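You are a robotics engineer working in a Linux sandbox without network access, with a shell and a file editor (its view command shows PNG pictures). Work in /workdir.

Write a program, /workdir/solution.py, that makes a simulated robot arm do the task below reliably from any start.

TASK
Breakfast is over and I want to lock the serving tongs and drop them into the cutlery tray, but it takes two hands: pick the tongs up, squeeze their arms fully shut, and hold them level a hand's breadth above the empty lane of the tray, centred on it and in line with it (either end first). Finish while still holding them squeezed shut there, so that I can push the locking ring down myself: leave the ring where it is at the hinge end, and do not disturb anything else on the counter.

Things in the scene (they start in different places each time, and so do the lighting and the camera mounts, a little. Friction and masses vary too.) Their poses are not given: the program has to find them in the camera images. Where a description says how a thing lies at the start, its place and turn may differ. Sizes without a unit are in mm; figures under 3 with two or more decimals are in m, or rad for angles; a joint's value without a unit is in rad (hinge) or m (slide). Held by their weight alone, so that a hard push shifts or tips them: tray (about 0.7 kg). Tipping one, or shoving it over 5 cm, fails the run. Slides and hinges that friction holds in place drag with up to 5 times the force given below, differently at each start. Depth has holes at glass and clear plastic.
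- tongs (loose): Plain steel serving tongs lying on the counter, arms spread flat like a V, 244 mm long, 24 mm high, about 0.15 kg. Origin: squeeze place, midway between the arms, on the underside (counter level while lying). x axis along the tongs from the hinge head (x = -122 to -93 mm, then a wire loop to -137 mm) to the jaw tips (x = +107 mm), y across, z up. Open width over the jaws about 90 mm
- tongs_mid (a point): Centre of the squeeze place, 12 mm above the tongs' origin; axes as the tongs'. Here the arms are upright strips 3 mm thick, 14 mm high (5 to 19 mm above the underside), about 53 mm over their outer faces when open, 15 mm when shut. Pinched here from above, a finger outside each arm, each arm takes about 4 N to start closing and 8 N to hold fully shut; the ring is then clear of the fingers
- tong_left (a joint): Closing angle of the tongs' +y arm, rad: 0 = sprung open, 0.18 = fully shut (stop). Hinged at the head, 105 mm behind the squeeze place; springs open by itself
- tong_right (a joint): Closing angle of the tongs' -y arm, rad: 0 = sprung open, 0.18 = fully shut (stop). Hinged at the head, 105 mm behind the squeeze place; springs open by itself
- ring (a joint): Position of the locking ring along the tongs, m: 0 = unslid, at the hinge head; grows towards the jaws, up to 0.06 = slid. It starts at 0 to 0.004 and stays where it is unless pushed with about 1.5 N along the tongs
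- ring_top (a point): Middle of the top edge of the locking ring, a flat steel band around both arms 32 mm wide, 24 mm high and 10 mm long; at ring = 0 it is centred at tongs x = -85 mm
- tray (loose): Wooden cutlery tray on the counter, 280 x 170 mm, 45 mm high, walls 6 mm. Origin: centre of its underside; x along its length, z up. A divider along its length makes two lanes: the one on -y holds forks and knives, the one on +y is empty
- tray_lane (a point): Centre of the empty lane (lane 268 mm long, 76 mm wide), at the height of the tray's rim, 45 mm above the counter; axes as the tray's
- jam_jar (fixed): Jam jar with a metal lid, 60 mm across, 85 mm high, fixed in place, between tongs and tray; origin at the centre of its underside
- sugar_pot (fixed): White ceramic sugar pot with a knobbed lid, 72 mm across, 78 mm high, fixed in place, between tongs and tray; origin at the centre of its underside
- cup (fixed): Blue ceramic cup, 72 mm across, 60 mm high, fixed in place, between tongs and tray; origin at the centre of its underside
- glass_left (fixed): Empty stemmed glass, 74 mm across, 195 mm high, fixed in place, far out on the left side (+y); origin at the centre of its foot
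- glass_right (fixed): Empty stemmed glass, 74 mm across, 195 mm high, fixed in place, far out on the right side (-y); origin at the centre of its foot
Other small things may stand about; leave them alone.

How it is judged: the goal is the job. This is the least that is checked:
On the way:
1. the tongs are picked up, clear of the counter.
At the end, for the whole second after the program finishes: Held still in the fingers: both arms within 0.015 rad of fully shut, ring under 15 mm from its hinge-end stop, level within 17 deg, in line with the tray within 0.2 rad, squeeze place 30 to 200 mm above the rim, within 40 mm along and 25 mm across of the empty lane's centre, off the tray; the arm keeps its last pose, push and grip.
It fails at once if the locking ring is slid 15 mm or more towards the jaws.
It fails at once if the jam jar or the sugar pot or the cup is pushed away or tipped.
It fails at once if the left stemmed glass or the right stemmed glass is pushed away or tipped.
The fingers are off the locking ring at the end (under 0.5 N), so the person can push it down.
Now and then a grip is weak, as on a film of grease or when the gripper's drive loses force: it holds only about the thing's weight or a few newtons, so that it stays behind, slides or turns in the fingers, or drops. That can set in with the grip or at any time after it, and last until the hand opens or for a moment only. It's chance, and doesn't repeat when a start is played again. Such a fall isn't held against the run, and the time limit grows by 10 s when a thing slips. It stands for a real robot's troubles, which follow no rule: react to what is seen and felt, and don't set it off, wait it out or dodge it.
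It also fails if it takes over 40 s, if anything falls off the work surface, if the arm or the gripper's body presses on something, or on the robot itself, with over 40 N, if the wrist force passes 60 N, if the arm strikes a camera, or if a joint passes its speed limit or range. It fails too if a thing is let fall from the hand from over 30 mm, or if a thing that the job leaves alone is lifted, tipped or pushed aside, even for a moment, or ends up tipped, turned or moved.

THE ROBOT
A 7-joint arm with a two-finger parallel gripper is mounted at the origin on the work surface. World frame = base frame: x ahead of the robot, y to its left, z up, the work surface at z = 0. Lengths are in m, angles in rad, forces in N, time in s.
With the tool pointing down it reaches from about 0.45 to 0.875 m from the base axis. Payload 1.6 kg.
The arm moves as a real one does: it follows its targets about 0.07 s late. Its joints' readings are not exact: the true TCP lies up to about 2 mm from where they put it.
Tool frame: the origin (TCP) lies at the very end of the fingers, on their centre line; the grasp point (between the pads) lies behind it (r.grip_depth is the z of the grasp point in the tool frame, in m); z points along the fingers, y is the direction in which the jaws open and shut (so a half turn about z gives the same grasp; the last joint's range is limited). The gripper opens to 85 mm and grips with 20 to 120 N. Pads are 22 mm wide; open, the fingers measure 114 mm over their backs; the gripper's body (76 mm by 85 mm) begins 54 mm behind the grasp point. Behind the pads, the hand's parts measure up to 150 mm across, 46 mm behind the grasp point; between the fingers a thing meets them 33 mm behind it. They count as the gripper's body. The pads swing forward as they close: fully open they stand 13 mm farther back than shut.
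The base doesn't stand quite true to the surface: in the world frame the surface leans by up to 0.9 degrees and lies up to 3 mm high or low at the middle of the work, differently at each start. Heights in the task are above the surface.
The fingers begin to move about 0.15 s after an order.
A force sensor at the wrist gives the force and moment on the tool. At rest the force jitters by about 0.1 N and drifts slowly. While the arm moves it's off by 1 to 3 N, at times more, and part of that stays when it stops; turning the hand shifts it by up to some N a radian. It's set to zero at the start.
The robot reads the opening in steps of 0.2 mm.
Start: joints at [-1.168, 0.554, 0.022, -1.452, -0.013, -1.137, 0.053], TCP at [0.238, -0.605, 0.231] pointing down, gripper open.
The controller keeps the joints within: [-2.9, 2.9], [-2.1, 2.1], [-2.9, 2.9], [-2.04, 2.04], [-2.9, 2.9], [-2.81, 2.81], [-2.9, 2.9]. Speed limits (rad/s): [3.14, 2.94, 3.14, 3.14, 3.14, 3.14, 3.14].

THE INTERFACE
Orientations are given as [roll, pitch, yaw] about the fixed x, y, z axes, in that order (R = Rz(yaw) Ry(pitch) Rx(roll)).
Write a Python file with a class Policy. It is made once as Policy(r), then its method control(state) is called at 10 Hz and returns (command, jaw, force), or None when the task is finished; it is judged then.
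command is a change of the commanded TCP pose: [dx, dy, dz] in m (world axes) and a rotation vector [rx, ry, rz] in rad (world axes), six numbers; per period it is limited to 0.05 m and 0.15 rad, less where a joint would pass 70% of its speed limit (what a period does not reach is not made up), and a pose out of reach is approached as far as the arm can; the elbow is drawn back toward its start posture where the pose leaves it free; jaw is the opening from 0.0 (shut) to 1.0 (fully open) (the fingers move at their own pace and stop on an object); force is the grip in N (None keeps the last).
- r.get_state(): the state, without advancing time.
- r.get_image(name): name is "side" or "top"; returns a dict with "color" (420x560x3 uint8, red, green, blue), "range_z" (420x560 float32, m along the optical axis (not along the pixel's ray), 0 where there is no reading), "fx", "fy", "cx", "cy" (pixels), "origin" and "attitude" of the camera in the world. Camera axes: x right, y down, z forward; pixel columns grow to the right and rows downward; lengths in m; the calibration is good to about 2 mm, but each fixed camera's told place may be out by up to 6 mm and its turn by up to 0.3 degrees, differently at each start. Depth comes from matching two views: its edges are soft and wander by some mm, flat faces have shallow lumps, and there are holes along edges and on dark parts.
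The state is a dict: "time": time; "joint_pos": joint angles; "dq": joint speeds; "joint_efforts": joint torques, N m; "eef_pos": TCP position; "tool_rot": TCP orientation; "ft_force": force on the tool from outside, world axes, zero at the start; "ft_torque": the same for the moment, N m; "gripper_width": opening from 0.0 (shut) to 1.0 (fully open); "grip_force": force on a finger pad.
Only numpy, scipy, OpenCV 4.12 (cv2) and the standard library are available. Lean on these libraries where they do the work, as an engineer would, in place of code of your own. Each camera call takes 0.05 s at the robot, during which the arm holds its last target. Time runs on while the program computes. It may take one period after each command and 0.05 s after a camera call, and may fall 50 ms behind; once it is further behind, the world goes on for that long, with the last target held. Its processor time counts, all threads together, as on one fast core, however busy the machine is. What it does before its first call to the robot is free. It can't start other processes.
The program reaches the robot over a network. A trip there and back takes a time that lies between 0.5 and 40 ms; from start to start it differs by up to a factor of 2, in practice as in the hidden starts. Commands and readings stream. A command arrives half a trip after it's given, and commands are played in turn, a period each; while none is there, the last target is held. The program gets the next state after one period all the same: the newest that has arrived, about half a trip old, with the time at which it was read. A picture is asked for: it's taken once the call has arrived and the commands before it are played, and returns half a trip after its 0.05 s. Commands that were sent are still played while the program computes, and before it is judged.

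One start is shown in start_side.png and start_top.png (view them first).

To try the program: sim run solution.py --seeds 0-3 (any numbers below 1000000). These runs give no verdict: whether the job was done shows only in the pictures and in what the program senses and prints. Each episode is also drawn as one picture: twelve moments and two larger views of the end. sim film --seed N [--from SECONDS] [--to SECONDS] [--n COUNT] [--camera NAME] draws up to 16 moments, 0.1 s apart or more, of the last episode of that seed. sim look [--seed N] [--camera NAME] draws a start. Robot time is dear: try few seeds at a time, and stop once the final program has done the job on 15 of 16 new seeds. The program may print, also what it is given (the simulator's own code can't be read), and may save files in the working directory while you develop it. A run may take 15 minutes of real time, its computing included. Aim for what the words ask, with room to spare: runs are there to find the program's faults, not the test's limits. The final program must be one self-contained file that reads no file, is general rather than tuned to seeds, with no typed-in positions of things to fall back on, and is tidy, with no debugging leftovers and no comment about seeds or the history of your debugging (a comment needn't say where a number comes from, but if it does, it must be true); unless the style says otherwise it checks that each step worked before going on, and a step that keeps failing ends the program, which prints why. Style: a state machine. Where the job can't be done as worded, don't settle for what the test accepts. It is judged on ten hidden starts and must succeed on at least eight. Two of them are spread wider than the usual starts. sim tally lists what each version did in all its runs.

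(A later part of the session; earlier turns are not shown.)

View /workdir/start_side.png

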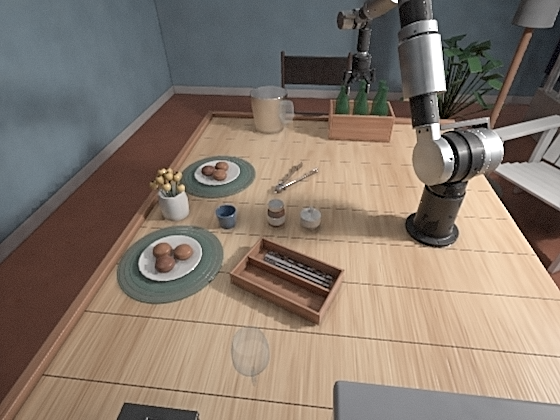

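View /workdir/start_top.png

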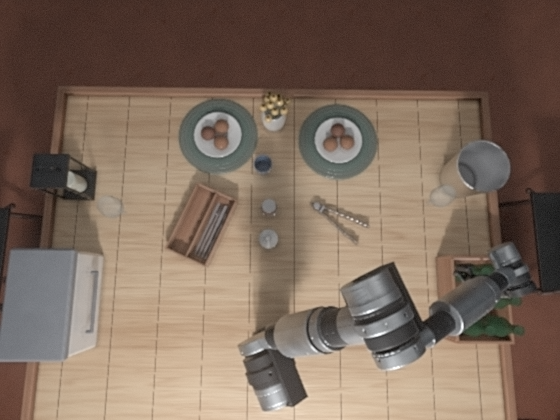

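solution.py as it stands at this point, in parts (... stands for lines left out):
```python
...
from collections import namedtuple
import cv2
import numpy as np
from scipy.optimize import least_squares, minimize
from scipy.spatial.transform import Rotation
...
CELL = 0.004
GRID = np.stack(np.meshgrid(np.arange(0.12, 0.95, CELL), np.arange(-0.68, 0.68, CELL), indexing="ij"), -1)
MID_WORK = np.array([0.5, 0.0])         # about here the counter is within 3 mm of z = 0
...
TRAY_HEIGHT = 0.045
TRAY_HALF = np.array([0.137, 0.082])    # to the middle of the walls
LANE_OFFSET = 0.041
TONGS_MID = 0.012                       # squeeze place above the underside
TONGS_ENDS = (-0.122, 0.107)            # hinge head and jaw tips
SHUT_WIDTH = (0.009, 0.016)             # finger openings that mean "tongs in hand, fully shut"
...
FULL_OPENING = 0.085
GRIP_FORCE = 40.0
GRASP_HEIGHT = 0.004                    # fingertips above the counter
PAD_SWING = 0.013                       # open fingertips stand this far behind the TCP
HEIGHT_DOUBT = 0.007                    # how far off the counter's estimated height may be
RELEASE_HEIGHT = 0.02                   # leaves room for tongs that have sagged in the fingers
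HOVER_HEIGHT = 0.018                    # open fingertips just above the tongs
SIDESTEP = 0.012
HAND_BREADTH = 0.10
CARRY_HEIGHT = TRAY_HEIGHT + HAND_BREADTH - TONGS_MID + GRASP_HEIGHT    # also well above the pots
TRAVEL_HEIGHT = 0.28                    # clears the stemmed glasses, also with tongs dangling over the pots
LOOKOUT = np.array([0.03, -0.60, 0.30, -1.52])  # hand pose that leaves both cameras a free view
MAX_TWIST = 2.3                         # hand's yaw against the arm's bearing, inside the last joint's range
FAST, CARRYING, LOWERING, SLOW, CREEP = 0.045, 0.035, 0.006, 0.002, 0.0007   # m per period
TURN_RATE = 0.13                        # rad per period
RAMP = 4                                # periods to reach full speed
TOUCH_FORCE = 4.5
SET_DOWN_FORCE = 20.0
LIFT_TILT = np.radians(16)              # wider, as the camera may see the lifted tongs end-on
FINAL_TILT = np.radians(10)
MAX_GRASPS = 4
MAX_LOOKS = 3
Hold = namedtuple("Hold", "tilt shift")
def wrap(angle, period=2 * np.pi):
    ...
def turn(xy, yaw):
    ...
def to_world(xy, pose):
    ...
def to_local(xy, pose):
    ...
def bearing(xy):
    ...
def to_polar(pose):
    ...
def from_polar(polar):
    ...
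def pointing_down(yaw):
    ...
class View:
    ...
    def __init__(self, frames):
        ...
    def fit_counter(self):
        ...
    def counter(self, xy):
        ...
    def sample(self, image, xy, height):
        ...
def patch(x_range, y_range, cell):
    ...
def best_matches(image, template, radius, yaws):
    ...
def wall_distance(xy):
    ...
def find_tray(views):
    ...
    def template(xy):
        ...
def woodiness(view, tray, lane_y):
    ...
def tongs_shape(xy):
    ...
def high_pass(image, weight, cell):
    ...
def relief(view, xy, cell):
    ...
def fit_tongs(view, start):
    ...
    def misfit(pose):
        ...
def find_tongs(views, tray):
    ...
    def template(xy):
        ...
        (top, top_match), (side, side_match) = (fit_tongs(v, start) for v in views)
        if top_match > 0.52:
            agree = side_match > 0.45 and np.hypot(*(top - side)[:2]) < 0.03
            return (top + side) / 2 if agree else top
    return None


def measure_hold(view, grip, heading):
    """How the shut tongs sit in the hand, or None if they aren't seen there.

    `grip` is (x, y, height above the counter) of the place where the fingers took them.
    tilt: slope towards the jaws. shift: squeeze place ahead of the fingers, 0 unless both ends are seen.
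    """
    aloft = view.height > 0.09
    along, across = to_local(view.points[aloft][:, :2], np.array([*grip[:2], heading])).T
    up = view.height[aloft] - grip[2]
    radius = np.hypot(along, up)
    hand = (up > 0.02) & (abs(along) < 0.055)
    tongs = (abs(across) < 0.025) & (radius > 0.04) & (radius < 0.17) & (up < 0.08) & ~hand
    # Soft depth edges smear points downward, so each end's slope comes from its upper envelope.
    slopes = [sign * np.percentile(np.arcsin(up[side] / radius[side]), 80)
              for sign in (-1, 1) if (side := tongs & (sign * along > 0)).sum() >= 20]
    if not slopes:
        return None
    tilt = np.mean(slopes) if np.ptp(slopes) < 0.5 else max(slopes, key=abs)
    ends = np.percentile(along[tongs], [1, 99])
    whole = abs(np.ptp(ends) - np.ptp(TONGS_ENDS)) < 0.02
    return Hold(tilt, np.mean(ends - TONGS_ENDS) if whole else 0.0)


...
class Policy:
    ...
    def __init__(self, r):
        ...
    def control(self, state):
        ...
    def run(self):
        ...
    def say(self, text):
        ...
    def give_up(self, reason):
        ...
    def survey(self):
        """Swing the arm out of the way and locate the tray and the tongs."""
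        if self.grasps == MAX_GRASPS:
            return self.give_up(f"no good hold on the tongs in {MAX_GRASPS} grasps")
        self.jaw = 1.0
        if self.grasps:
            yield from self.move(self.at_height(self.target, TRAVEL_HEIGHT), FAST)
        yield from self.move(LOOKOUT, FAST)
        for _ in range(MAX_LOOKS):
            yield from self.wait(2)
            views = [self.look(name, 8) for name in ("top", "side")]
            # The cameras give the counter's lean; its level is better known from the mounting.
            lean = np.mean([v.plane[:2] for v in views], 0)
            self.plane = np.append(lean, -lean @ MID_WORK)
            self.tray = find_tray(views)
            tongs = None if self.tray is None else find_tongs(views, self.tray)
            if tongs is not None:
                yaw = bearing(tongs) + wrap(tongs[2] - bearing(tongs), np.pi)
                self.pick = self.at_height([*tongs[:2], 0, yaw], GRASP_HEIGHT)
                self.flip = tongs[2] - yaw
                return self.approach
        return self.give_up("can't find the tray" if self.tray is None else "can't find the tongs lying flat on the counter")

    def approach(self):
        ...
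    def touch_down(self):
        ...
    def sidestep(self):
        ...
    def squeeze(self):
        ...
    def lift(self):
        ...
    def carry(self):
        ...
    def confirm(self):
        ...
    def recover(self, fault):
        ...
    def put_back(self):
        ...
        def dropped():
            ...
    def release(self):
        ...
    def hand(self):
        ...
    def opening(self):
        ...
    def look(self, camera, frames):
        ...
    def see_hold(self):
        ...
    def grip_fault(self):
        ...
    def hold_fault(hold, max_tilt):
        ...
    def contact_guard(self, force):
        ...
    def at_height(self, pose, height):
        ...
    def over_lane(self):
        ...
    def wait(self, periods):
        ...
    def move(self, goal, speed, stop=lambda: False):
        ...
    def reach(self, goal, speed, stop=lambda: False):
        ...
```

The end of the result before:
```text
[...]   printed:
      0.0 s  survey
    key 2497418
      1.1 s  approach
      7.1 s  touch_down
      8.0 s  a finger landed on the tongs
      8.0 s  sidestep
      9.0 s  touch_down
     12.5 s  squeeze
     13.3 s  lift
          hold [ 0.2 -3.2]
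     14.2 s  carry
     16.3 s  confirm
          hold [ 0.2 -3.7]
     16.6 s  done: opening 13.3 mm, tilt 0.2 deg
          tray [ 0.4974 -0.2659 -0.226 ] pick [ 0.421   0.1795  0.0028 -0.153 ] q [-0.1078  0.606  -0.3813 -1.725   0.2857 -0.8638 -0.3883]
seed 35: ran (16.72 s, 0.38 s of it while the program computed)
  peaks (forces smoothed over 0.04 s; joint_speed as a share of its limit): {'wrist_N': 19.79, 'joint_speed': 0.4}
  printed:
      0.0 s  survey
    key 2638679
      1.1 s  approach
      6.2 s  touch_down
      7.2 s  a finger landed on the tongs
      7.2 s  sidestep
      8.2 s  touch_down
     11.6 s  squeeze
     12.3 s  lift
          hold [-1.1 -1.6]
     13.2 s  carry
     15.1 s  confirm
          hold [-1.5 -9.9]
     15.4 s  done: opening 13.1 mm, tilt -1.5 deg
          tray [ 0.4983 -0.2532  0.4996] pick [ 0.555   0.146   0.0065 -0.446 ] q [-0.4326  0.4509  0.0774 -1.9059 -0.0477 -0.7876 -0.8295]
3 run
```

```bash
cd /workdir; cat > an5.py <<'E'
from solution import *
import pickle,glob,os
R=[]
def go(views,n):
    tray=find_tray(views); t=find_tongs(views,tray)
    if t is None: print(n,'NONE'); return
    v=views[0]; p=v.points[(v.height>.04)&(v.height<.3)][:,:2]; l=abs(to_local(p,t))
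    d=np.hypot(np.maximum(0,l[:,0]-.02),np.maximum(0,l[:,1]-.075))
    R.append((round(np.sort(d)[3]*1e3),round(np.sort(np.hypot(*l.T))[3]*1e3),n,t.round(2)))
for f in glob.glob('data/r_*.pkl')+glob.glob('old/r_*.pkl'):
    log,sh=pickle.load(open(f,'rb')); go([View(sh[0][3]),View(sh[1][3])],f)
for f in glob.glob('data/c_*.pkl'):
    d=pickle.load(open(f,'rb')); go([View(d['top']),View(d['side'])],f)
for r in sorted(R,key=lambda r:r[0])[:10]: print(r)
E
python3 an5.py
```

```text
(46, 122, 'old/r_2529220.pkl', array([0.54, 0.13, 2.89]))
(50, 126, 'data/r_2638679.pkl', array([ 0.55,  0.14, -0.45]))
(92, 164, 'data/c_2522285.pkl', array([0.52, 0.2 , 2.75]))
(100, 153, 'old/r_2486817.pkl', array([0.58, 0.18, 1.03]))
(101, 177, 'old/r_2481194.pkl', array([ 0.58, -0.25, -2.55]))
(105, 181, 'old/r_2372329.pkl', array([0.49, 0.24, 0.09]))
(116, 161, 'data/r_2315609.pkl', array([0.44, 0.19, 2.05]))
(121, 187, 'old/r_2547225.pkl', array([ 0.48, -0.18, -1.06]))
(123, 200, 'data/c_2361519.pkl', array([0.55, 0.24, 1.66]))
(124, 169, 'data/c_2479696.pkl', array([ 0.53, -0.26,  2.21]))
```

```bash
cd /workdir; python3 - <<'E'
s=open('solution.py').read()
def rep(a,b):
    global s
    assert a in s,a
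    s=s.replace(a,b)
rep('''def measure_hold(''','''def room_for_hand(view, tongs):
    """Whether the open fingers and the hand's body fit around the squeeze place."""
    raised = (view.height > 0.035) & (view.height < 0.3)
    along, across = abs(to_local(view.points[raised][:, :2], tongs)).T
    body = view.height[raised] > 0.055
    return np.sum((along < np.where(body, 0.035, 0.015)) & (across < np.where(body, 0.075, 0.057))) < 6


def measure_hold(''')
rep('''            if tongs is not None:
''','''            if tongs is not None:
                if not room_for_hand(views[0], tongs):
                    return self.give_up("the tongs lie too close to something else to be gripped")
''')
open('solution.py','w').write(s)
E
sed -n '/^class Policy/,$p' solution.py; sed -n 1,50p solution.py; sim run solution.py --seeds 100-107 | grep -Ev ' s  (approach|carry|lift|confirm|touch_down|squeeze)$|printed'
```

```text
class Policy:
    """Each state is a generator: it yields one command per period and returns the next state."""

    def __init__(self, r):
        cv2.setNumThreads(1)
        self.robot = r
        self.state = None
        self.target = None          # commanded hand pose
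        self.jaw = 1.0
        self.plane = None           # the counter
        self.tray = None
        self.pick = None            # hand pose at the grasp
        self.flip = 0.0             # tongs' heading minus the hand's yaw
        self.grasps = 0
        self.machine = self.run()

    def control(self, state):
        self.state = state
        command = next(self.machine, None)
        return None if command is None else (command, self.jaw, GRIP_FORCE)

    def run(self):
        self.target = self.hand()
        current = self.survey
        while current:
            self.say(current.__name__)
            current = yield from current()

    def say(self, text):
        print(f"{self.state['time']:5.1f} s  {text}")

    def give_up(self, reason):
        self.say(f"giving up: {reason}")
        return None

    # ---- states

    def survey(self):
        """Swing the arm out of the way and locate the tray and the tongs."""
        if self.grasps == MAX_GRASPS:
            return self.give_up(f"no good hold on the tongs in {MAX_GRASPS} grasps")
        self.jaw = 1.0
        if self.grasps:
            yield from self.move(self.at_height(self.target, TRAVEL_HEIGHT), FAST)
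        yield from self.move(LOOKOUT, FAST)
        for _ in range(MAX_LOOKS):
            yield from self.wait(2)
            views = [self.look(name, 8) for name in ("top", "side")]
            # The cameras give the counter's lean; its level is better known from the mounting.
            lean = np.mean([v.plane[:2] for v in views], 0)
            self.plane = np.append(lean, -lean @ MID_WORK)
            self.tray = find_tray(views)
            tongs = None if self.tray is None else find_tongs(views, self.tray)
            if tongs is not None:
                if not room_for_hand(views[0], tongs):
                    return self.give_up("the tongs lie too close to something else to be gripped")
                yaw = bearing(tongs) + wrap(tongs[2] - bearing(tongs), np.pi)
                self.pick = self.at_height([*tongs[:2], 0, yaw], GRASP_HEIGHT)
                self.flip = tongs[2] - yaw
                return self.approach
        return self.give_up("can't find the tray" if self.tray is None else "can't find the tongs lying flat on the counter")

    def approach(self):
        """Bring the open fingers above the squeeze place."""
        self.grasps += 1
        yield from self.move(self.at_height(self.pick, TRAVEL_HEIGHT), FAST)
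        if not (yield from self.reach(self.at_height(self.pick, HOVER_HEIGHT), FAST)):
            return self.give_up("the tongs are out of reach")
        return self.touch_down

    def touch_down(self):
        """Feel for the counter with the open fingers, then back off to the grasp height."""
        touching = self.contact_guard(TOUCH_FORCE)
        torque = self.state["ft_torque"]
        if not (yield from self.move(self.at_height(self.pick, HEIGHT_DOUBT - PAD_SWING), SLOW, touching)):
            self.say("a finger landed on the tongs")
            finger = np.sign(turn((self.state["ft_torque"] - torque)[:2], -self.pick[3])[0])
            self.pick[:2] += turn([0, finger * SIDESTEP], self.pick[3])
            return self.sidestep
        if (yield from self.move(self.at_height(self.pick, -2 * HEIGHT_DOUBT - PAD_SWING), CREEP, touching)):
            self.say("the counter isn't where it was seen")
            return self.survey
        self.pick[2] = self.hand()[2] + PAD_SWING + GRASP_HEIGHT
        yield from self.move(self.pick, LOWERING)
        return self.squeeze

    def sidestep(self):
        """Rise off the tongs and move over to the corrected aim."""
        if self.grasps == MAX_GRASPS:
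            return self.give_up("the fingers keep landing on something")
        self.grasps += 1
        for pose in (self.target, self.pick):
            yield from self.move(self.at_height(pose, HOVER_HEIGHT), CARRYING)
        yield from self.wait(2)
        return self.touch_down

    def squeeze(self):
        """Close the fingers until the tongs are fully shut."""
        self.jaw = 0.0
        for _ in range(15):
            yield from self.wait(1)
            if self.grip_fault() is None:
                yield from self.wait(1)
                return self.lift
        self.say(self.grip_fault())
        return self.release

    def lift(self):
        """Lift the tongs and check that they came along, level."""
        yield from self.move(self.at_height(self.target, CARRY_HEIGHT), CARRYING, self.grip_fault)
        yield from self.wait(2)
        hold = self.see_hold()      # seen end-on the tongs may not show; the fingers' feel then decides
        fault = self.grip_fault() or (hold and self.hold_fault(hold, LIFT_TILT))
        return self.recover(fault) if fault else self.carry

    def carry(self):
        """Carry the tongs over the pots to a hand's breadth above the empty lane."""
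        yield from self.reach(self.over_lane(), CARRYING, self.grip_fault)
        fault = self.grip_fault()
        return self.recover(fault) if fault else self.confirm

    def confirm(self):
        """Finish once the tongs are seen and felt to be shut, level and over the lane."""
        hold = self.see_hold()
        yield from self.wait(1)
        fault = self.grip_fault() or self.hold_fault(hold, FINAL_TILT)
        if fault:
            return self.recover(fault)
        lane = self.over_lane()
        along, across = to_local(self.hand()[:2], lane[[0, 1, 3]])
        if abs(along) > 0.025 or abs(across) > 0.015:
            return self.give_up("the lane's centre is out of reach")
        self.say(f"done: opening {1000 * self.opening():.1f} mm, tilt {np.degrees(hold.tilt):.1f} deg")
        return None

    def recover(self, fault):
        """Choose the state that follows a bad hold."""
        self.say(fault)
        return self.survey if self.opening() < SHUT_WIDTH[0] else self.put_back

    def put_back(self):
        """Lay badly held tongs down where they were picked up."""
        def dropped():
            return self.opening() < SHUT_WIDTH[0]

        if np.hypot(*(self.target - self.pick)[:2]) > 0.02:
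            for pose in (self.target, self.pick):
                if not (yield from self.move(self.at_height(pose, TRAVEL_HEIGHT), CARRYING, dropped)):
                    return self.survey
        yield from self.move(self.at_height(self.pick, CARRY_HEIGHT), CARRYING)
        yield from self.wait(2)
        if dropped():
            return self.survey
        # Tilted tongs meet the counter with their low end; the hand then swings down about that end.
        hold = self.see_hold()
        tilt = hold.tilt if hold else 0.0
        length = -TONGS_ENDS[0]
        low_end = turn([-np.sign(tilt), 0], self.pick[3] + self.flip)
        pressing = self.contact_guard(SET_DOWN_FORCE)
        for step, angle in enumerate(np.linspace(abs(tilt), 0, 2 + int(abs(tilt) / 0.35))):
            xy = self.pick[:2] + length * (1 - np.cos(angle)) * low_end
            pose = self.at_height([*xy, *self.pick[2:]], RELEASE_HEIGHT + length * np.sin(angle))
            if not (yield from self.move(pose, LOWERING if step else 2 * LOWERING, pressing)):
                break
        yield from self.wait(1)
        return self.release

    def release(self):
        """Open the fingers fully."""
        self.jaw = 1.0
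        for _ in range(15):
            yield from self.wait(1)
            if self.opening() > FULL_OPENING - 0.005:
                return self.survey
        return self.give_up("the fingers don't open")

    # ---- sensing

    def hand(self):
        return np.array([*self.state["eef_pos"], self.state["tool_rot"][2]])

    def opening(self):
        return self.state["gripper_width"] * FULL_OPENING

    def look(self, camera, frames):
        return View([self.robot.get_image(camera) for _ in range(frames)])

    def see_hold(self):
        hand = self.hand()
        height = hand[2] - self.at_height(hand, 0)[2] + TONGS_MID - GRASP_HEIGHT
        return measure_hold(self.look("side", 3), [*hand[:2], height], hand[3] + self.flip)

    def grip_fault(self):
        """What the fingers feel to be wrong, or None."""
        if self.opening() < SHUT_WIDTH[0]:
            return "the fingers are empty"
        if self.opening() > SHUT_WIDTH[1]:
            return "the tongs aren't fully shut"
        if self.state["grip_force"] < GRIP_FORCE / 2:
            return "the grip is weak"
        return None

    @staticmethod
    def hold_fault(hold, max_tilt):
        """What the camera shows to be wrong, or None."""
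        if hold is None:
            return "the tongs aren't seen in the hand"
        if abs(hold.tilt) > max_tilt:
            return "the tongs have turned in the fingers"
        if abs(hold.shift) > 0.028:
            return "the tongs have slid in the fingers"
        return None

    def contact_guard(self, force):
        """A test for an upward push on the hand, relative to the force now."""
        zero = self.state["ft_force"][2]
        return lambda: self.state["ft_force"][2] - zero > force

    # ---- motion

    def at_height(self, pose, height):
        return np.array([*pose[:2], self.plane @ [*pose[:2], 1] + height, pose[3]])

    def over_lane(self):
        """Final hand pose: in line with the tray, by the shorter turn that the wrist allows."""
        centre = to_world([0, LANE_OFFSET], self.tray)
        twist = wrap(self.tray[2] - bearing(centre), np.pi)
        options = [t for t in twist + np.pi * np.arange(-1, 2) if abs(t) < MAX_TWIST]
        twist = min(options, key=lambda t: abs(bearing(centre) + t - self.pick[3]))
        return self.at_height([*centre, 0, bearing(centre) + twist], CARRY_HEIGHT)

    def wait(self, periods):
        for _ in range(periods):
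            yield np.zeros(6)

    def move(self, goal, speed, stop=lambda: False):
        """Move the target to `goal` with ramped speed. Returns False if `stop` cut the move short."""
        start, end = to_polar(self.target), to_polar(goal)
        change = end - start
        length = np.linalg.norm([change[0], change[1] * max(start[0], end[0]), change[2]])
        periods = max(1, int(np.ceil(max(length / speed, abs(change[1] + change[3]) / TURN_RATE))))
        steps = np.convolve(np.ones(periods), np.ones(RAMP))
        for share in np.cumsum(steps) / steps.sum():
            if stop():
                return False
            pose = from_polar(start + share * change)
            step, self.target = pose - self.target, pose
            yield np.array([*step[:3], 0, 0, wrap(step[3])])
        return True

    def reach(self, goal, speed, stop=lambda: False):
        """Move to `goal`, settle, and make up what the arm fell short by. Returns whether it got there."""
        for _ in range(3):
            if not (yield from self.move(goal, speed, stop)):
                return False
            yield from self.wait(2)
            error = (pointing_down(goal[3]) * Rotation.from_euler("xyz", self.state["tool_rot"]).inv()).as_rotvec()
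            if np.linalg.norm(self.hand()[:3] - goal[:3]) < 0.004 and np.linalg.norm(error) < 0.02:
                return True
            yield np.array([0, 0, 0, *error[:2], 0])
            self.target = self.hand()
        return False
"""Pick up the serving tongs, squeeze them shut and hold them above the tray's empty lane.

Poses on the counter are (x, y, yaw). Hand poses are (x, y, z, yaw) with the fingers pointing down.
"""
from collections import namedtuple

import cv2
import numpy as np
from scipy.optimize import least_squares, minimize
from scipy.spatial.transform import Rotation

# Map of the part of the counter that is searched.
CELL = 0.004
GRID = np.stack(np.meshgrid(np.arange(0.12, 0.95, CELL), np.arange(-0.68, 0.68, CELL), indexing="ij"), -1)
MID_WORK = np.array([0.5, 0.0])         # about here the counter is within 3 mm of z = 0

# The things.
TRAY_HEIGHT = 0.045
TRAY_HALF = np.array([0.137, 0.082])    # to the middle of the walls
LANE_OFFSET = 0.041
TONGS_MID = 0.012                       # squeeze place above the underside
TONGS_ENDS = (-0.122, 0.107)            # hinge head and jaw tips
SHUT_WIDTH = (0.009, 0.016)             # finger openings that mean "tongs in hand, fully shut"

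# The hand.
FULL_OPENING = 0.085
GRIP_FORCE = 40.0
GRASP_HEIGHT = 0.004                    # fingertips above the counter
PAD_SWING = 0.013                       # open fingertips stand this far behind the TCP
HEIGHT_DOUBT = 0.007                    # how far off the counter's estimated height may be
RELEASE_HEIGHT = 0.02                   # leaves room for tongs that have sagged in the fingers
HOVER_HEIGHT = 0.018                    # open fingertips just above the tongs
SIDESTEP = 0.012
HAND_BREADTH = 0.10
CARRY_HEIGHT = TRAY_HEIGHT + HAND_BREADTH - TONGS_MID + GRASP_HEIGHT    # also well above the pots
TRAVEL_HEIGHT = 0.28                    # clears the stemmed glasses, also with tongs dangling over the pots
LOOKOUT = np.array([0.03, -0.60, 0.30, -1.52])  # hand pose that leaves both cameras a free view
MAX_TWIST = 2.3                         # hand's yaw against the arm's bearing, inside the last joint's range
FAST, CARRYING, LOWERING, SLOW, CREEP = 0.045, 0.035, 0.006, 0.002, 0.0007   # m per period
TURN_RATE = 0.13                        # rad per period
RAMP = 4                                # periods to reach full speed
TOUCH_FORCE = 4.5
SET_DOWN_FORCE = 20.0

LIFT_TILT = np.radians(16)              # wider, as the camera may see the lifted tongs end-on
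FINAL_TILT = np.radians(10)
MAX_GRASPS = 4
MAX_LOOKS = 3

Hold = namedtuple("Hold", "tilt shift")
seed 100: ran (15.32 s, 0.42 s of it while the program computed)
  peaks (forces smoothed over 0.04 s; joint_speed as a share of its limit): {'wrist_N': 20.91, 'joint_speed': 0.29}
      0.0 s  survey
     14.0 s  done: opening 13.1 mm, tilt -0.2 deg
seed 101: ran (15.4 s, 0.41 s of it while the program computed)
  peaks (forces smoothed over 0.04 s; joint_speed as a share of its limit): {'wrist_N': 21.3, 'joint_speed': 0.32}
      0.0 s  survey
     14.1 s  done: opening 13.0 mm, tilt -1.5 deg
seed 102: ran (14.74 s, 0.39 s of it while the program computed)
  peaks (forces smoothed over 0.04 s; joint_speed as a share of its limit): {'wrist_N': 24.18, 'joint_speed': 0.42}
      0.0 s  survey
     13.4 s  done: opening 13.1 mm, tilt -1.1 deg
seed 103: ran (14.81 s, 0.39 s of it while the program computed)
  peaks (forces smoothed over 0.04 s; joint_speed as a share of its limit): {'wrist_N': 19.65, 'joint_speed': 0.3}
      0.0 s  survey
     13.5 s  done: opening 13.1 mm, tilt 0.7 deg
seed 104: ran (15.48 s, 0.42 s of it while the program computed)
  peaks (forces smoothed over 0.04 s; joint_speed as a share of its limit): {'wrist_N': 21.95, 'joint_speed': 0.31}
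      0.0 s  survey
     14.2 s  done: opening 13.1 mm, tilt -0.2 deg
seed 105: ran (14.52 s, 0.41 s of it while the program computed)
  peaks (forces smoothed over 0.04 s; joint_speed as a share of its limit): {'wrist_N': 20.53, 'joint_speed': 0.28}
      0.0 s  survey
     13.2 s  done: opening 13.1 mm, tilt -1.2 deg
seed 106: ran (15.26 s, 0.4 s of it while the program computed)
  peaks (forces smoothed over 0.04 s; joint_speed as a share of its limit): {'wrist_N': 20.47, 'joint_speed': 0.31}
      0.0 s  survey
     13.9 s  done: opening 13.1 mm, tilt 0.2 deg
seed 107: ran (14.86 s, 0.42 s of it while the program computed)
  peaks (forces smoothed over 0.04 s; joint_speed as a share of its limit): {'wrist_N': 20.47, 'joint_speed': 0.3}
      0.0 s  survey
     13.6 s  done: opening 13.1 mm, tilt -1.1 deg
seed 100 drawn, picture: /workdir/pics/film_59_100.png
seed 101 drawn, picture: /workdir/pics/film_59_101.png
seed 102 drawn, picture: /workdir/pics/film_59_102.png
seed 103 drawn, picture: /workdir/pics/film_59_103.png
seed 104 drawn, picture: /workdir/pics/film_59_104.png
seed 105 drawn, picture: /workdir/pics/film_59_105.png
seed 106 drawn, picture: /workdir/pics/film_59_106.png
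seed 107 drawn, picture: /workdir/pics/film_59_107.png
8 run
```

```bash
cd /workdir; python3 - <<'E'
s=open('solution.py').read()
def rep(a,b):
    global s
    assert a in s,a
    s=s.replace(a,b)
rep('''        yield from self.move(self.at_height(self.target, CARRY_HEIGHT), CARRYING, self.grip_fault)
''','''        if not (yield from self.move(self.at_height(self.target, CARRY_HEIGHT), CARRYING, self.grip_fault)):
            return self.recover(self.grip_fault())
''')
rep('''        yield from self.move(self.at_height(self.pick, CARRY_HEIGHT), CARRYING)
        yield from self.wait(2)
''','''            yield from self.move(self.at_height(self.pick, CARRY_HEIGHT), CARRYING)
        yield from self.wait(2)
''')
rep('''        return self.give_up("can't find the tray" if self.tray is None else "can't find the tongs lying flat on the counter")
''','''        missing = "the tray" if self.tray is None else "the tongs lying flat on the counter"
        return self.give_up(f"can't find {missing}")
''')
rep("# clears the stemmed glasses, also with tongs dangling over the pots","# the hand clears the glasses, and dangling tongs clear the pots")
open('solution.py','w').write(s)
E
cp solution.py inj.py; cat >> inj.py <<'E'
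_Q=Policy
class Policy(_Q):
    done=False
    def grip_fault(s):
        if s.grasps==1 and s.jaw==0 and s.target[2]>.04 and s.done in(False,s.state['time']):
            s.done=s.state['time']; return 'injected'
        return super().grip_fault()
E
sim run inj.py --seeds 100 | grep -v drawn;  sim run solution.py --seeds 200-207 | grep -Ev ' s  (approach|carry|lift|confirm|touch_down|squeeze)$|printed'
```

```bash
cd /workdir; sim run solution.py --seeds 208-215 | grep -Ev ' s  (approach|carry|lift|confirm|touch_down|squeeze)$|printed'
```

```text
seed 100: ran (29.64 s, 0.82 s of it while the program computed)
  peaks (forces smoothed over 0.04 s; joint_speed as a share of its limit): {'wrist_N': 22.07, 'joint_speed': 0.29}
  printed:
      0.0 s  survey
      1.1 s  approach
      5.5 s  touch_down
      9.1 s  squeeze
      9.9 s  lift
     10.2 s  injected
     10.2 s  put_back
     11.7 s  release
     12.4 s  survey
     15.4 s  approach
     19.8 s  touch_down
     23.4 s  squeeze
     24.2 s  lift
     25.1 s  carry
     28.0 s  confirm
     28.3 s  done: opening 13.1 mm, tilt -1.1 deg
1 run
seed 200: ran (16.71 s, 0.42 s of it while the program computed)
  peaks (forces smoothed over 0.04 s; joint_speed as a share of its limit): {'wrist_N': 15.75, 'joint_speed': 0.28}
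      0.0 s  survey
     15.4 s  done: opening 13.0 mm, tilt 0.2 deg
seed 201: ran (15.27 s, 0.44 s of it while the program computed)
  peaks (forces smoothed over 0.04 s; joint_speed as a share of its limit): {'wrist_N': 22.67, 'joint_speed': 0.66}
      0.0 s  survey
     14.0 s  done: opening 13.1 mm, tilt -1.6 deg
seed 202: ran (15.39 s, 0.42 s of it while the program computed)
  peaks (forces smoothed over 0.04 s; joint_speed as a share of its limit): {'wrist_N': 19.84, 'joint_speed': 0.71}
      0.0 s  survey
     14.1 s  done: opening 13.1 mm, tilt 0.4 deg
seed 203: ran (14.49 s, 0.42 s of it while the program computed)
  peaks (forces smoothed over 0.04 s; joint_speed as a share of its limit): {'wrist_N': 23.15, 'joint_speed': 0.29}
      0.0 s  survey
     13.2 s  done: opening 13.1 mm, tilt -1.2 deg
seed 204: ran (14.43 s, 0.4 s of it while the program computed)
  peaks (forces smoothed over 0.04 s; joint_speed as a share of its limit): {'wrist_N': 16.74, 'joint_speed': 0.28}
      0.0 s  survey
     13.1 s  done: opening 13.1 mm, tilt -2.0 deg
seed 205: ran (16.28 s, 0.42 s of it while the program computed)
  peaks (forces smoothed over 0.04 s; joint_speed as a share of its limit): {'wrist_N': 19.33, 'joint_speed': 0.29}
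      0.0 s  survey
     15.0 s  done: opening 13.0 mm, tilt -0.1 deg
seed 206: ran (14.94 s, 0.41 s of it while the program computed)
  peaks (forces smoothed over 0.04 s; joint_speed as a share of its limit): {'wrist_N': 22.09, 'joint_speed': 0.32}
      0.0 s  survey
     13.6 s  done: opening 13.1 mm, tilt 0.4 deg
seed 207: ran (15.24 s, 0.42 s of it while the program computed)
  peaks (forces smoothed over 0.04 s; joint_speed as a share of its limit): {'wrist_N': 18.43, 'joint_speed': 0.29}
      0.0 s  survey
     13.9 s  done: opening 13.0 mm, tilt -0.6 deg
seed 200 drawn, picture: /workdir/pics/film_68_200.png
seed 201 drawn, picture: /workdir/pics/film_68_201.png
seed 202 drawn, picture: /workdir/pics/film_68_202.png
seed 203 drawn, picture: /workdir/pics/film_68_203.png
seed 204 drawn, picture: /workdir/pics/film_68_204.png
seed 205 drawn, picture: /workdir/pics/film_68_205.png
seed 206 drawn, picture: /workdir/pics/film_68_206.png
seed 207 drawn, picture: /workdir/pics/film_68_207.png
8 run
```

```text
seed 208: ran (14.36 s, 0.44 s of it while the program computed)
  peaks (forces smoothed over 0.04 s; joint_speed as a share of its limit): {'wrist_N': 24.15, 'joint_speed': 0.33}
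      0.0 s  survey
     13.1 s  done: opening 13.1 mm, tilt -0.3 deg
seed 209: ran (15.01 s, 0.42 s of it while the program computed)
  peaks (forces smoothed over 0.04 s; joint_speed as a share of its limit): {'wrist_N': 20.4, 'joint_speed': 0.29}
      0.0 s  survey
     13.7 s  done: opening 13.0 mm, tilt -1.1 deg
seed 210: ran (14.83 s, 0.43 s of it while the program computed)
  peaks (forces smoothed over 0.04 s; joint_speed as a share of its limit): {'wrist_N': 23.47, 'joint_speed': 0.36}
      0.0 s  survey
     13.5 s  done: opening 13.1 mm, tilt -0.7 deg
seed 211: ran (14.86 s, 0.43 s of it while the program computed)
  peaks (forces smoothed over 0.04 s; joint_speed as a share of its limit): {'wrist_N': 15.33, 'joint_speed': 0.32}
      0.0 s  survey
     13.6 s  done: opening 13.3 mm, tilt -0.4 deg
seed 212: ran (15.82 s, 0.41 s of it while the program computed)
  peaks (forces smoothed over 0.04 s; joint_speed as a share of its limit): {'wrist_N': 19.48, 'joint_speed': 0.28}
      0.0 s  survey
     14.5 s  done: opening 13.0 mm, tilt -1.2 deg
seed 213: ran (14.4 s, 0.42 s of it while the program computed)
  peaks (forces smoothed over 0.04 s; joint_speed as a share of its limit): {'wrist_N': 15.65, 'joint_speed': 0.27}
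      0.0 s  survey
     13.1 s  done: opening 13.3 mm, tilt -1.2 deg
seed 214: ran (14.97 s, 0.41 s of it while the program computed)
  peaks (forces smoothed over 0.04 s; joint_speed as a share of its limit): {'wrist_N': 18.63, 'joint_speed': 0.28}
      0.0 s  survey
     13.7 s  done: opening 13.1 mm, tilt -0.1 deg
seed 215: ran (14.68 s, 0.39 s of it while the program computed)
  peaks (forces smoothed over 0.04 s; joint_speed as a share of its limit): {'wrist_N': 21.24, 'joint_speed': 0.28}
      0.0 s  survey
     13.4 s  done: opening 13.1 mm, tilt -1.1 deg
seed 208 drawn, picture: /workdir/pics/film_76_208.png
seed 209 drawn, picture: /workdir/pics/film_76_209.png
seed 210 drawn, picture: /workdir/pics/film_76_210.png
seed 211 drawn, picture: /workdir/pics/film_76_211.png
seed 212 drawn, picture: /workdir/pics/film_76_212.png
seed 213 drawn, picture: /workdir/pics/film_76_213.png
seed 214 drawn, picture: /workdir/pics/film_76_214.png
seed 215 drawn, picture: /workdir/pics/film_76_215.png
8 run
```

```bash
cd /workdir; python3 - <<'E'
import cv2,glob,numpy as np
T=[]
for s in range(200,216):
    im=cv2.imread(glob.glob(f'pics/film_*_{s}.png')[0])[675:]
    t=np.hstack([im[130:330,160:460],im[120:320,760:1060]]); t=cv2.resize(t,None,fx=1.5,fy=1.5,interpolation=cv2.INTER_CUBIC)
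    cv2.putText(t,str(s),(5,20),0,.7,(0,255,255),2); T.append(t)
for n,k in(('a',0),('b',8)): cv2.imwrite(n+'.png',np.vstack([np.hstack(T[i:i+2]) for i in range(k,k+8,2)]))
E
sim tally; grep -nE 'seed|pickle|open\(' solution.py
```

View /workdir/a.png

View /workdir/b.png

```text
versions 1-1: 8 runs
version 2, dev.py: 4 runs, on seeds 0,2,5,7; peak wrist force 23 N, highest fall 0 mm, largest shift of a thing to be left alone 0 mm
version 3, dev.py: 8 runs, on seeds 0,8-14; peak wrist force 44 N, highest fall 0 mm, largest shift of a thing to be left alone 0 mm
version 4, inj.py: 2 runs, on seeds 9,15; peak wrist force 35 N, highest fall 0 mm
version 5, dev.py: 8 runs, on seeds 16-23; peak wrist force 24 N, highest fall 0 mm
version 6, inj.py: 2 runs, on seeds 24-25; peak wrist force 19 N, highest fall 27 mm, largest shift of a thing to be left alone 0 mm
version 7, dev.py: 10 runs, on seeds 26-35; peak wrist force 24 N, highest fall 0 mm
version 8, ex.py: 1 runs, on seeds 8; peak wrist force 2 N, highest fall 0 mm
version 9, inj.py: 5 runs, on seeds 26-30; peak wrist force 22 N, highest fall 48 mm, largest shift of a thing to be left alone 0 mm
version 10, inj.py: 3 runs, on seeds 33-35; peak wrist force 24 N, highest fall 0 mm, largest shift of a thing to be left alone 0 mm
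version 11, solution.py: 8 runs, on seeds 100-107; peak wrist force 24 N, highest fall 0 mm, largest shift of a thing to be left alone 0 mm
version 12, inj.py: 1 runs, on seeds 100; peak wrist force 22 N, highest fall 7 mm, largest shift of a thing to be left alone 0 mm
version 13, solution.py as it stands: 16 runs, on seeds 200-215; peak wrist force 24 N, highest fall 0 mm
```

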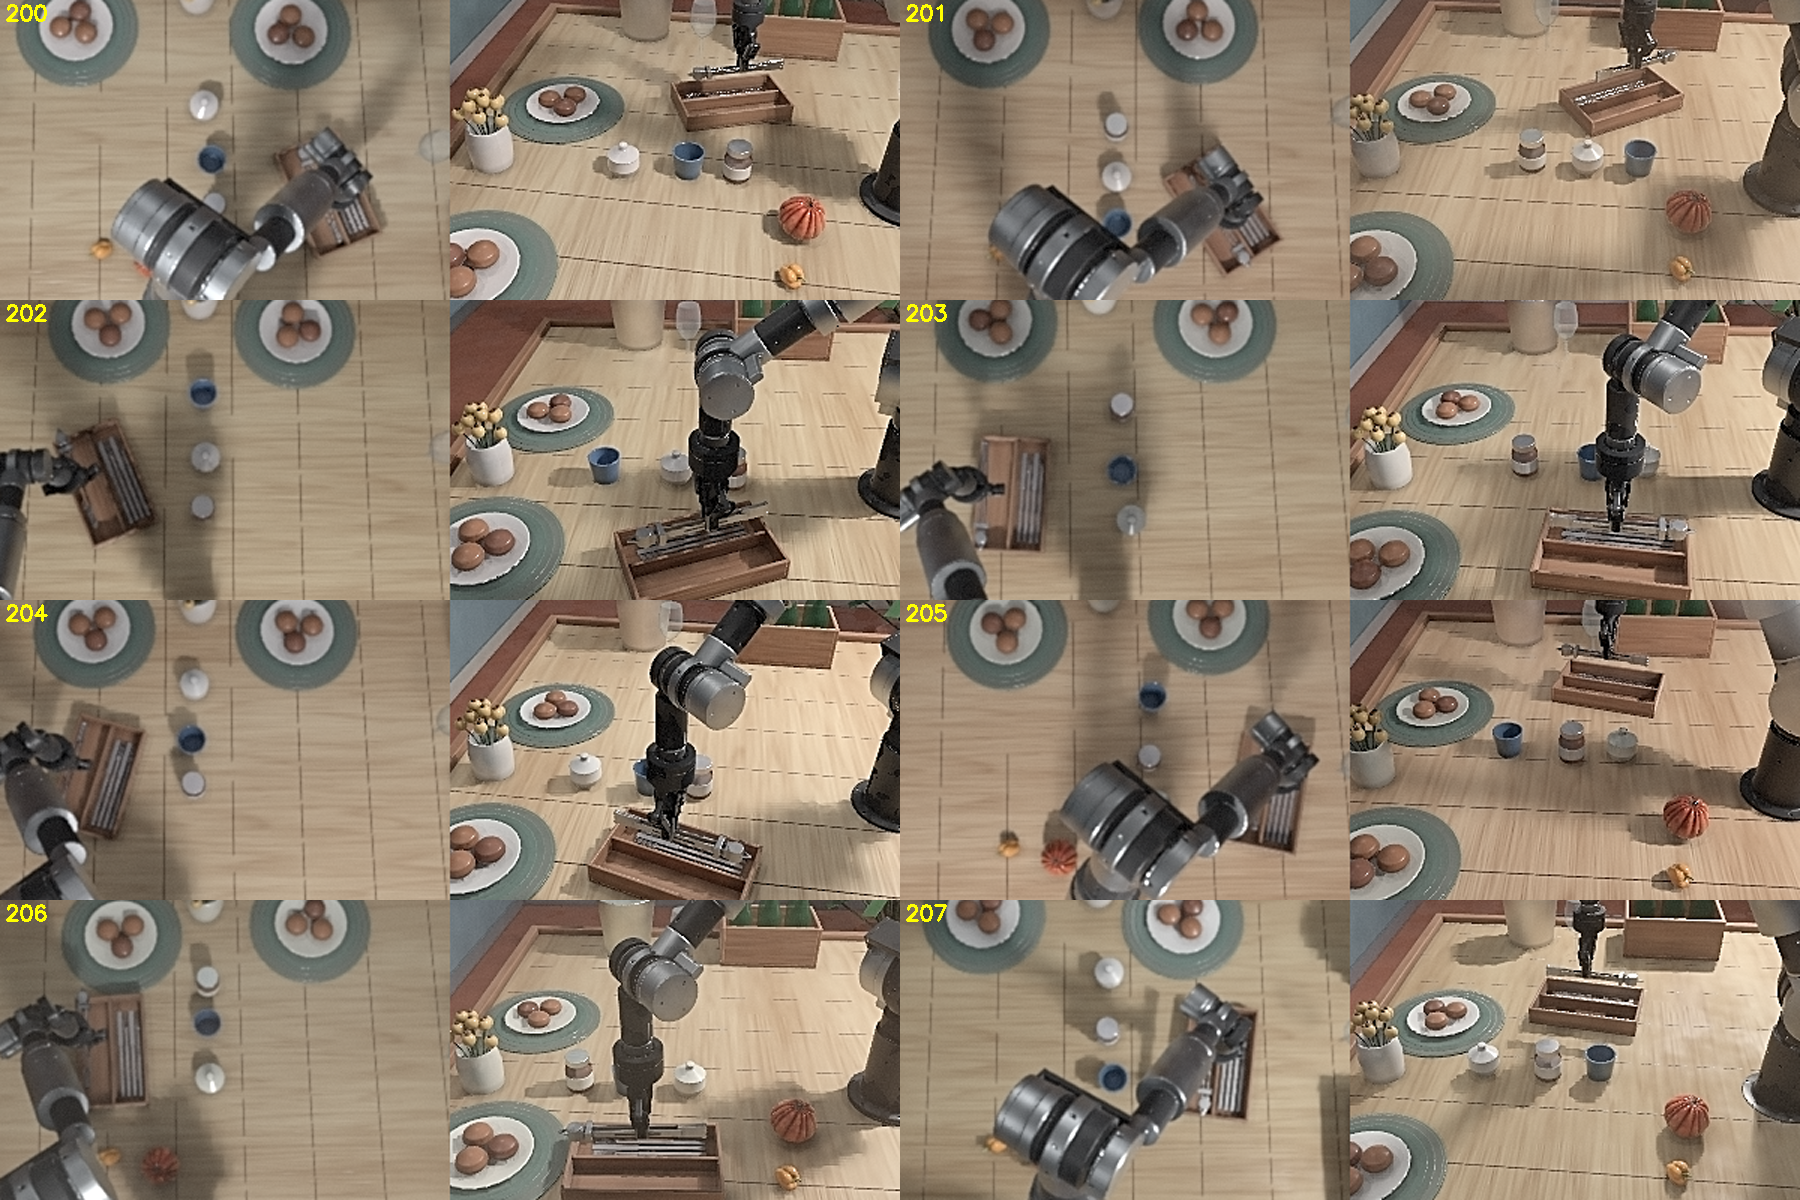

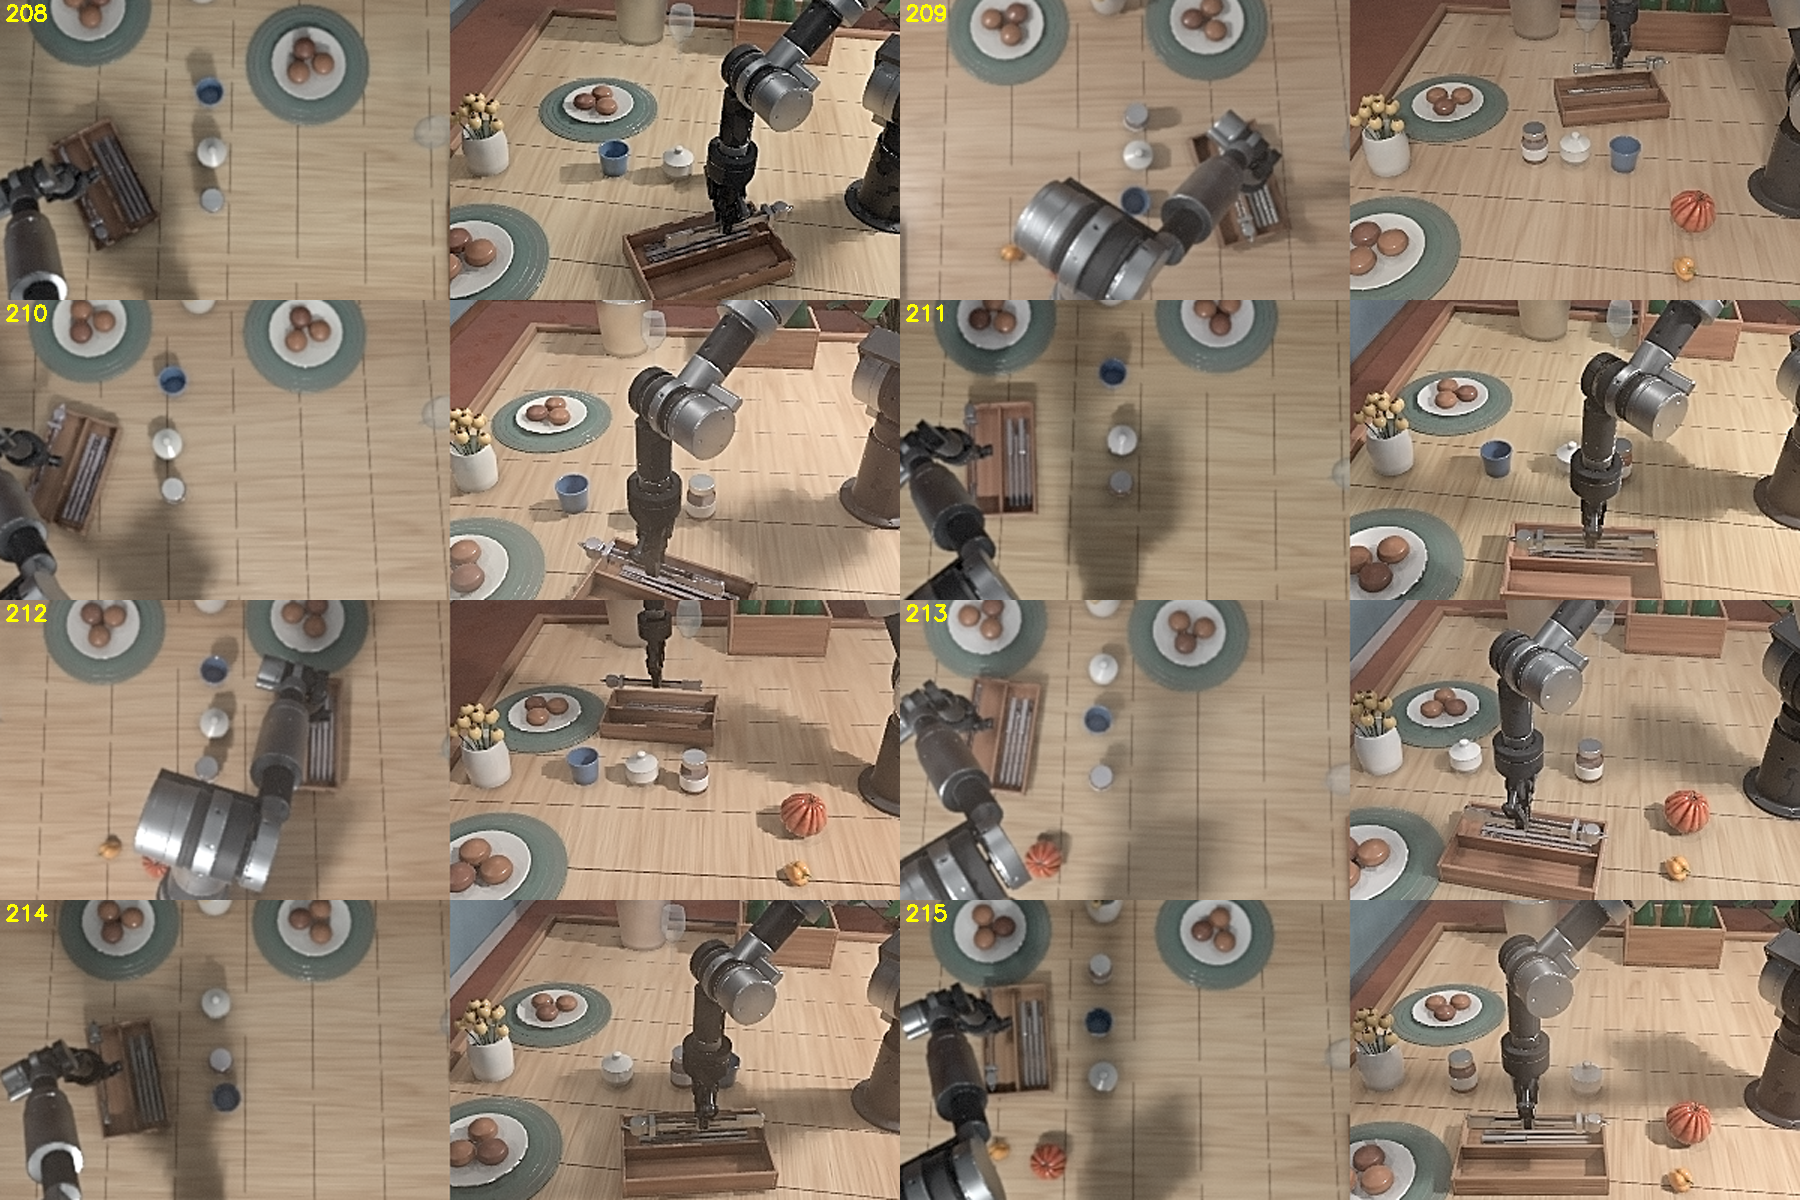

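```bash
cd /workdir; rm -rf old data __pycache__ a.png b.png c.png an*.py v*.py t.py per.py mot.py cap.py dev.py inj.py ex.py mk*.sh; ls
```

```text
pics
solution.py
start_side.png
start_top.png
```

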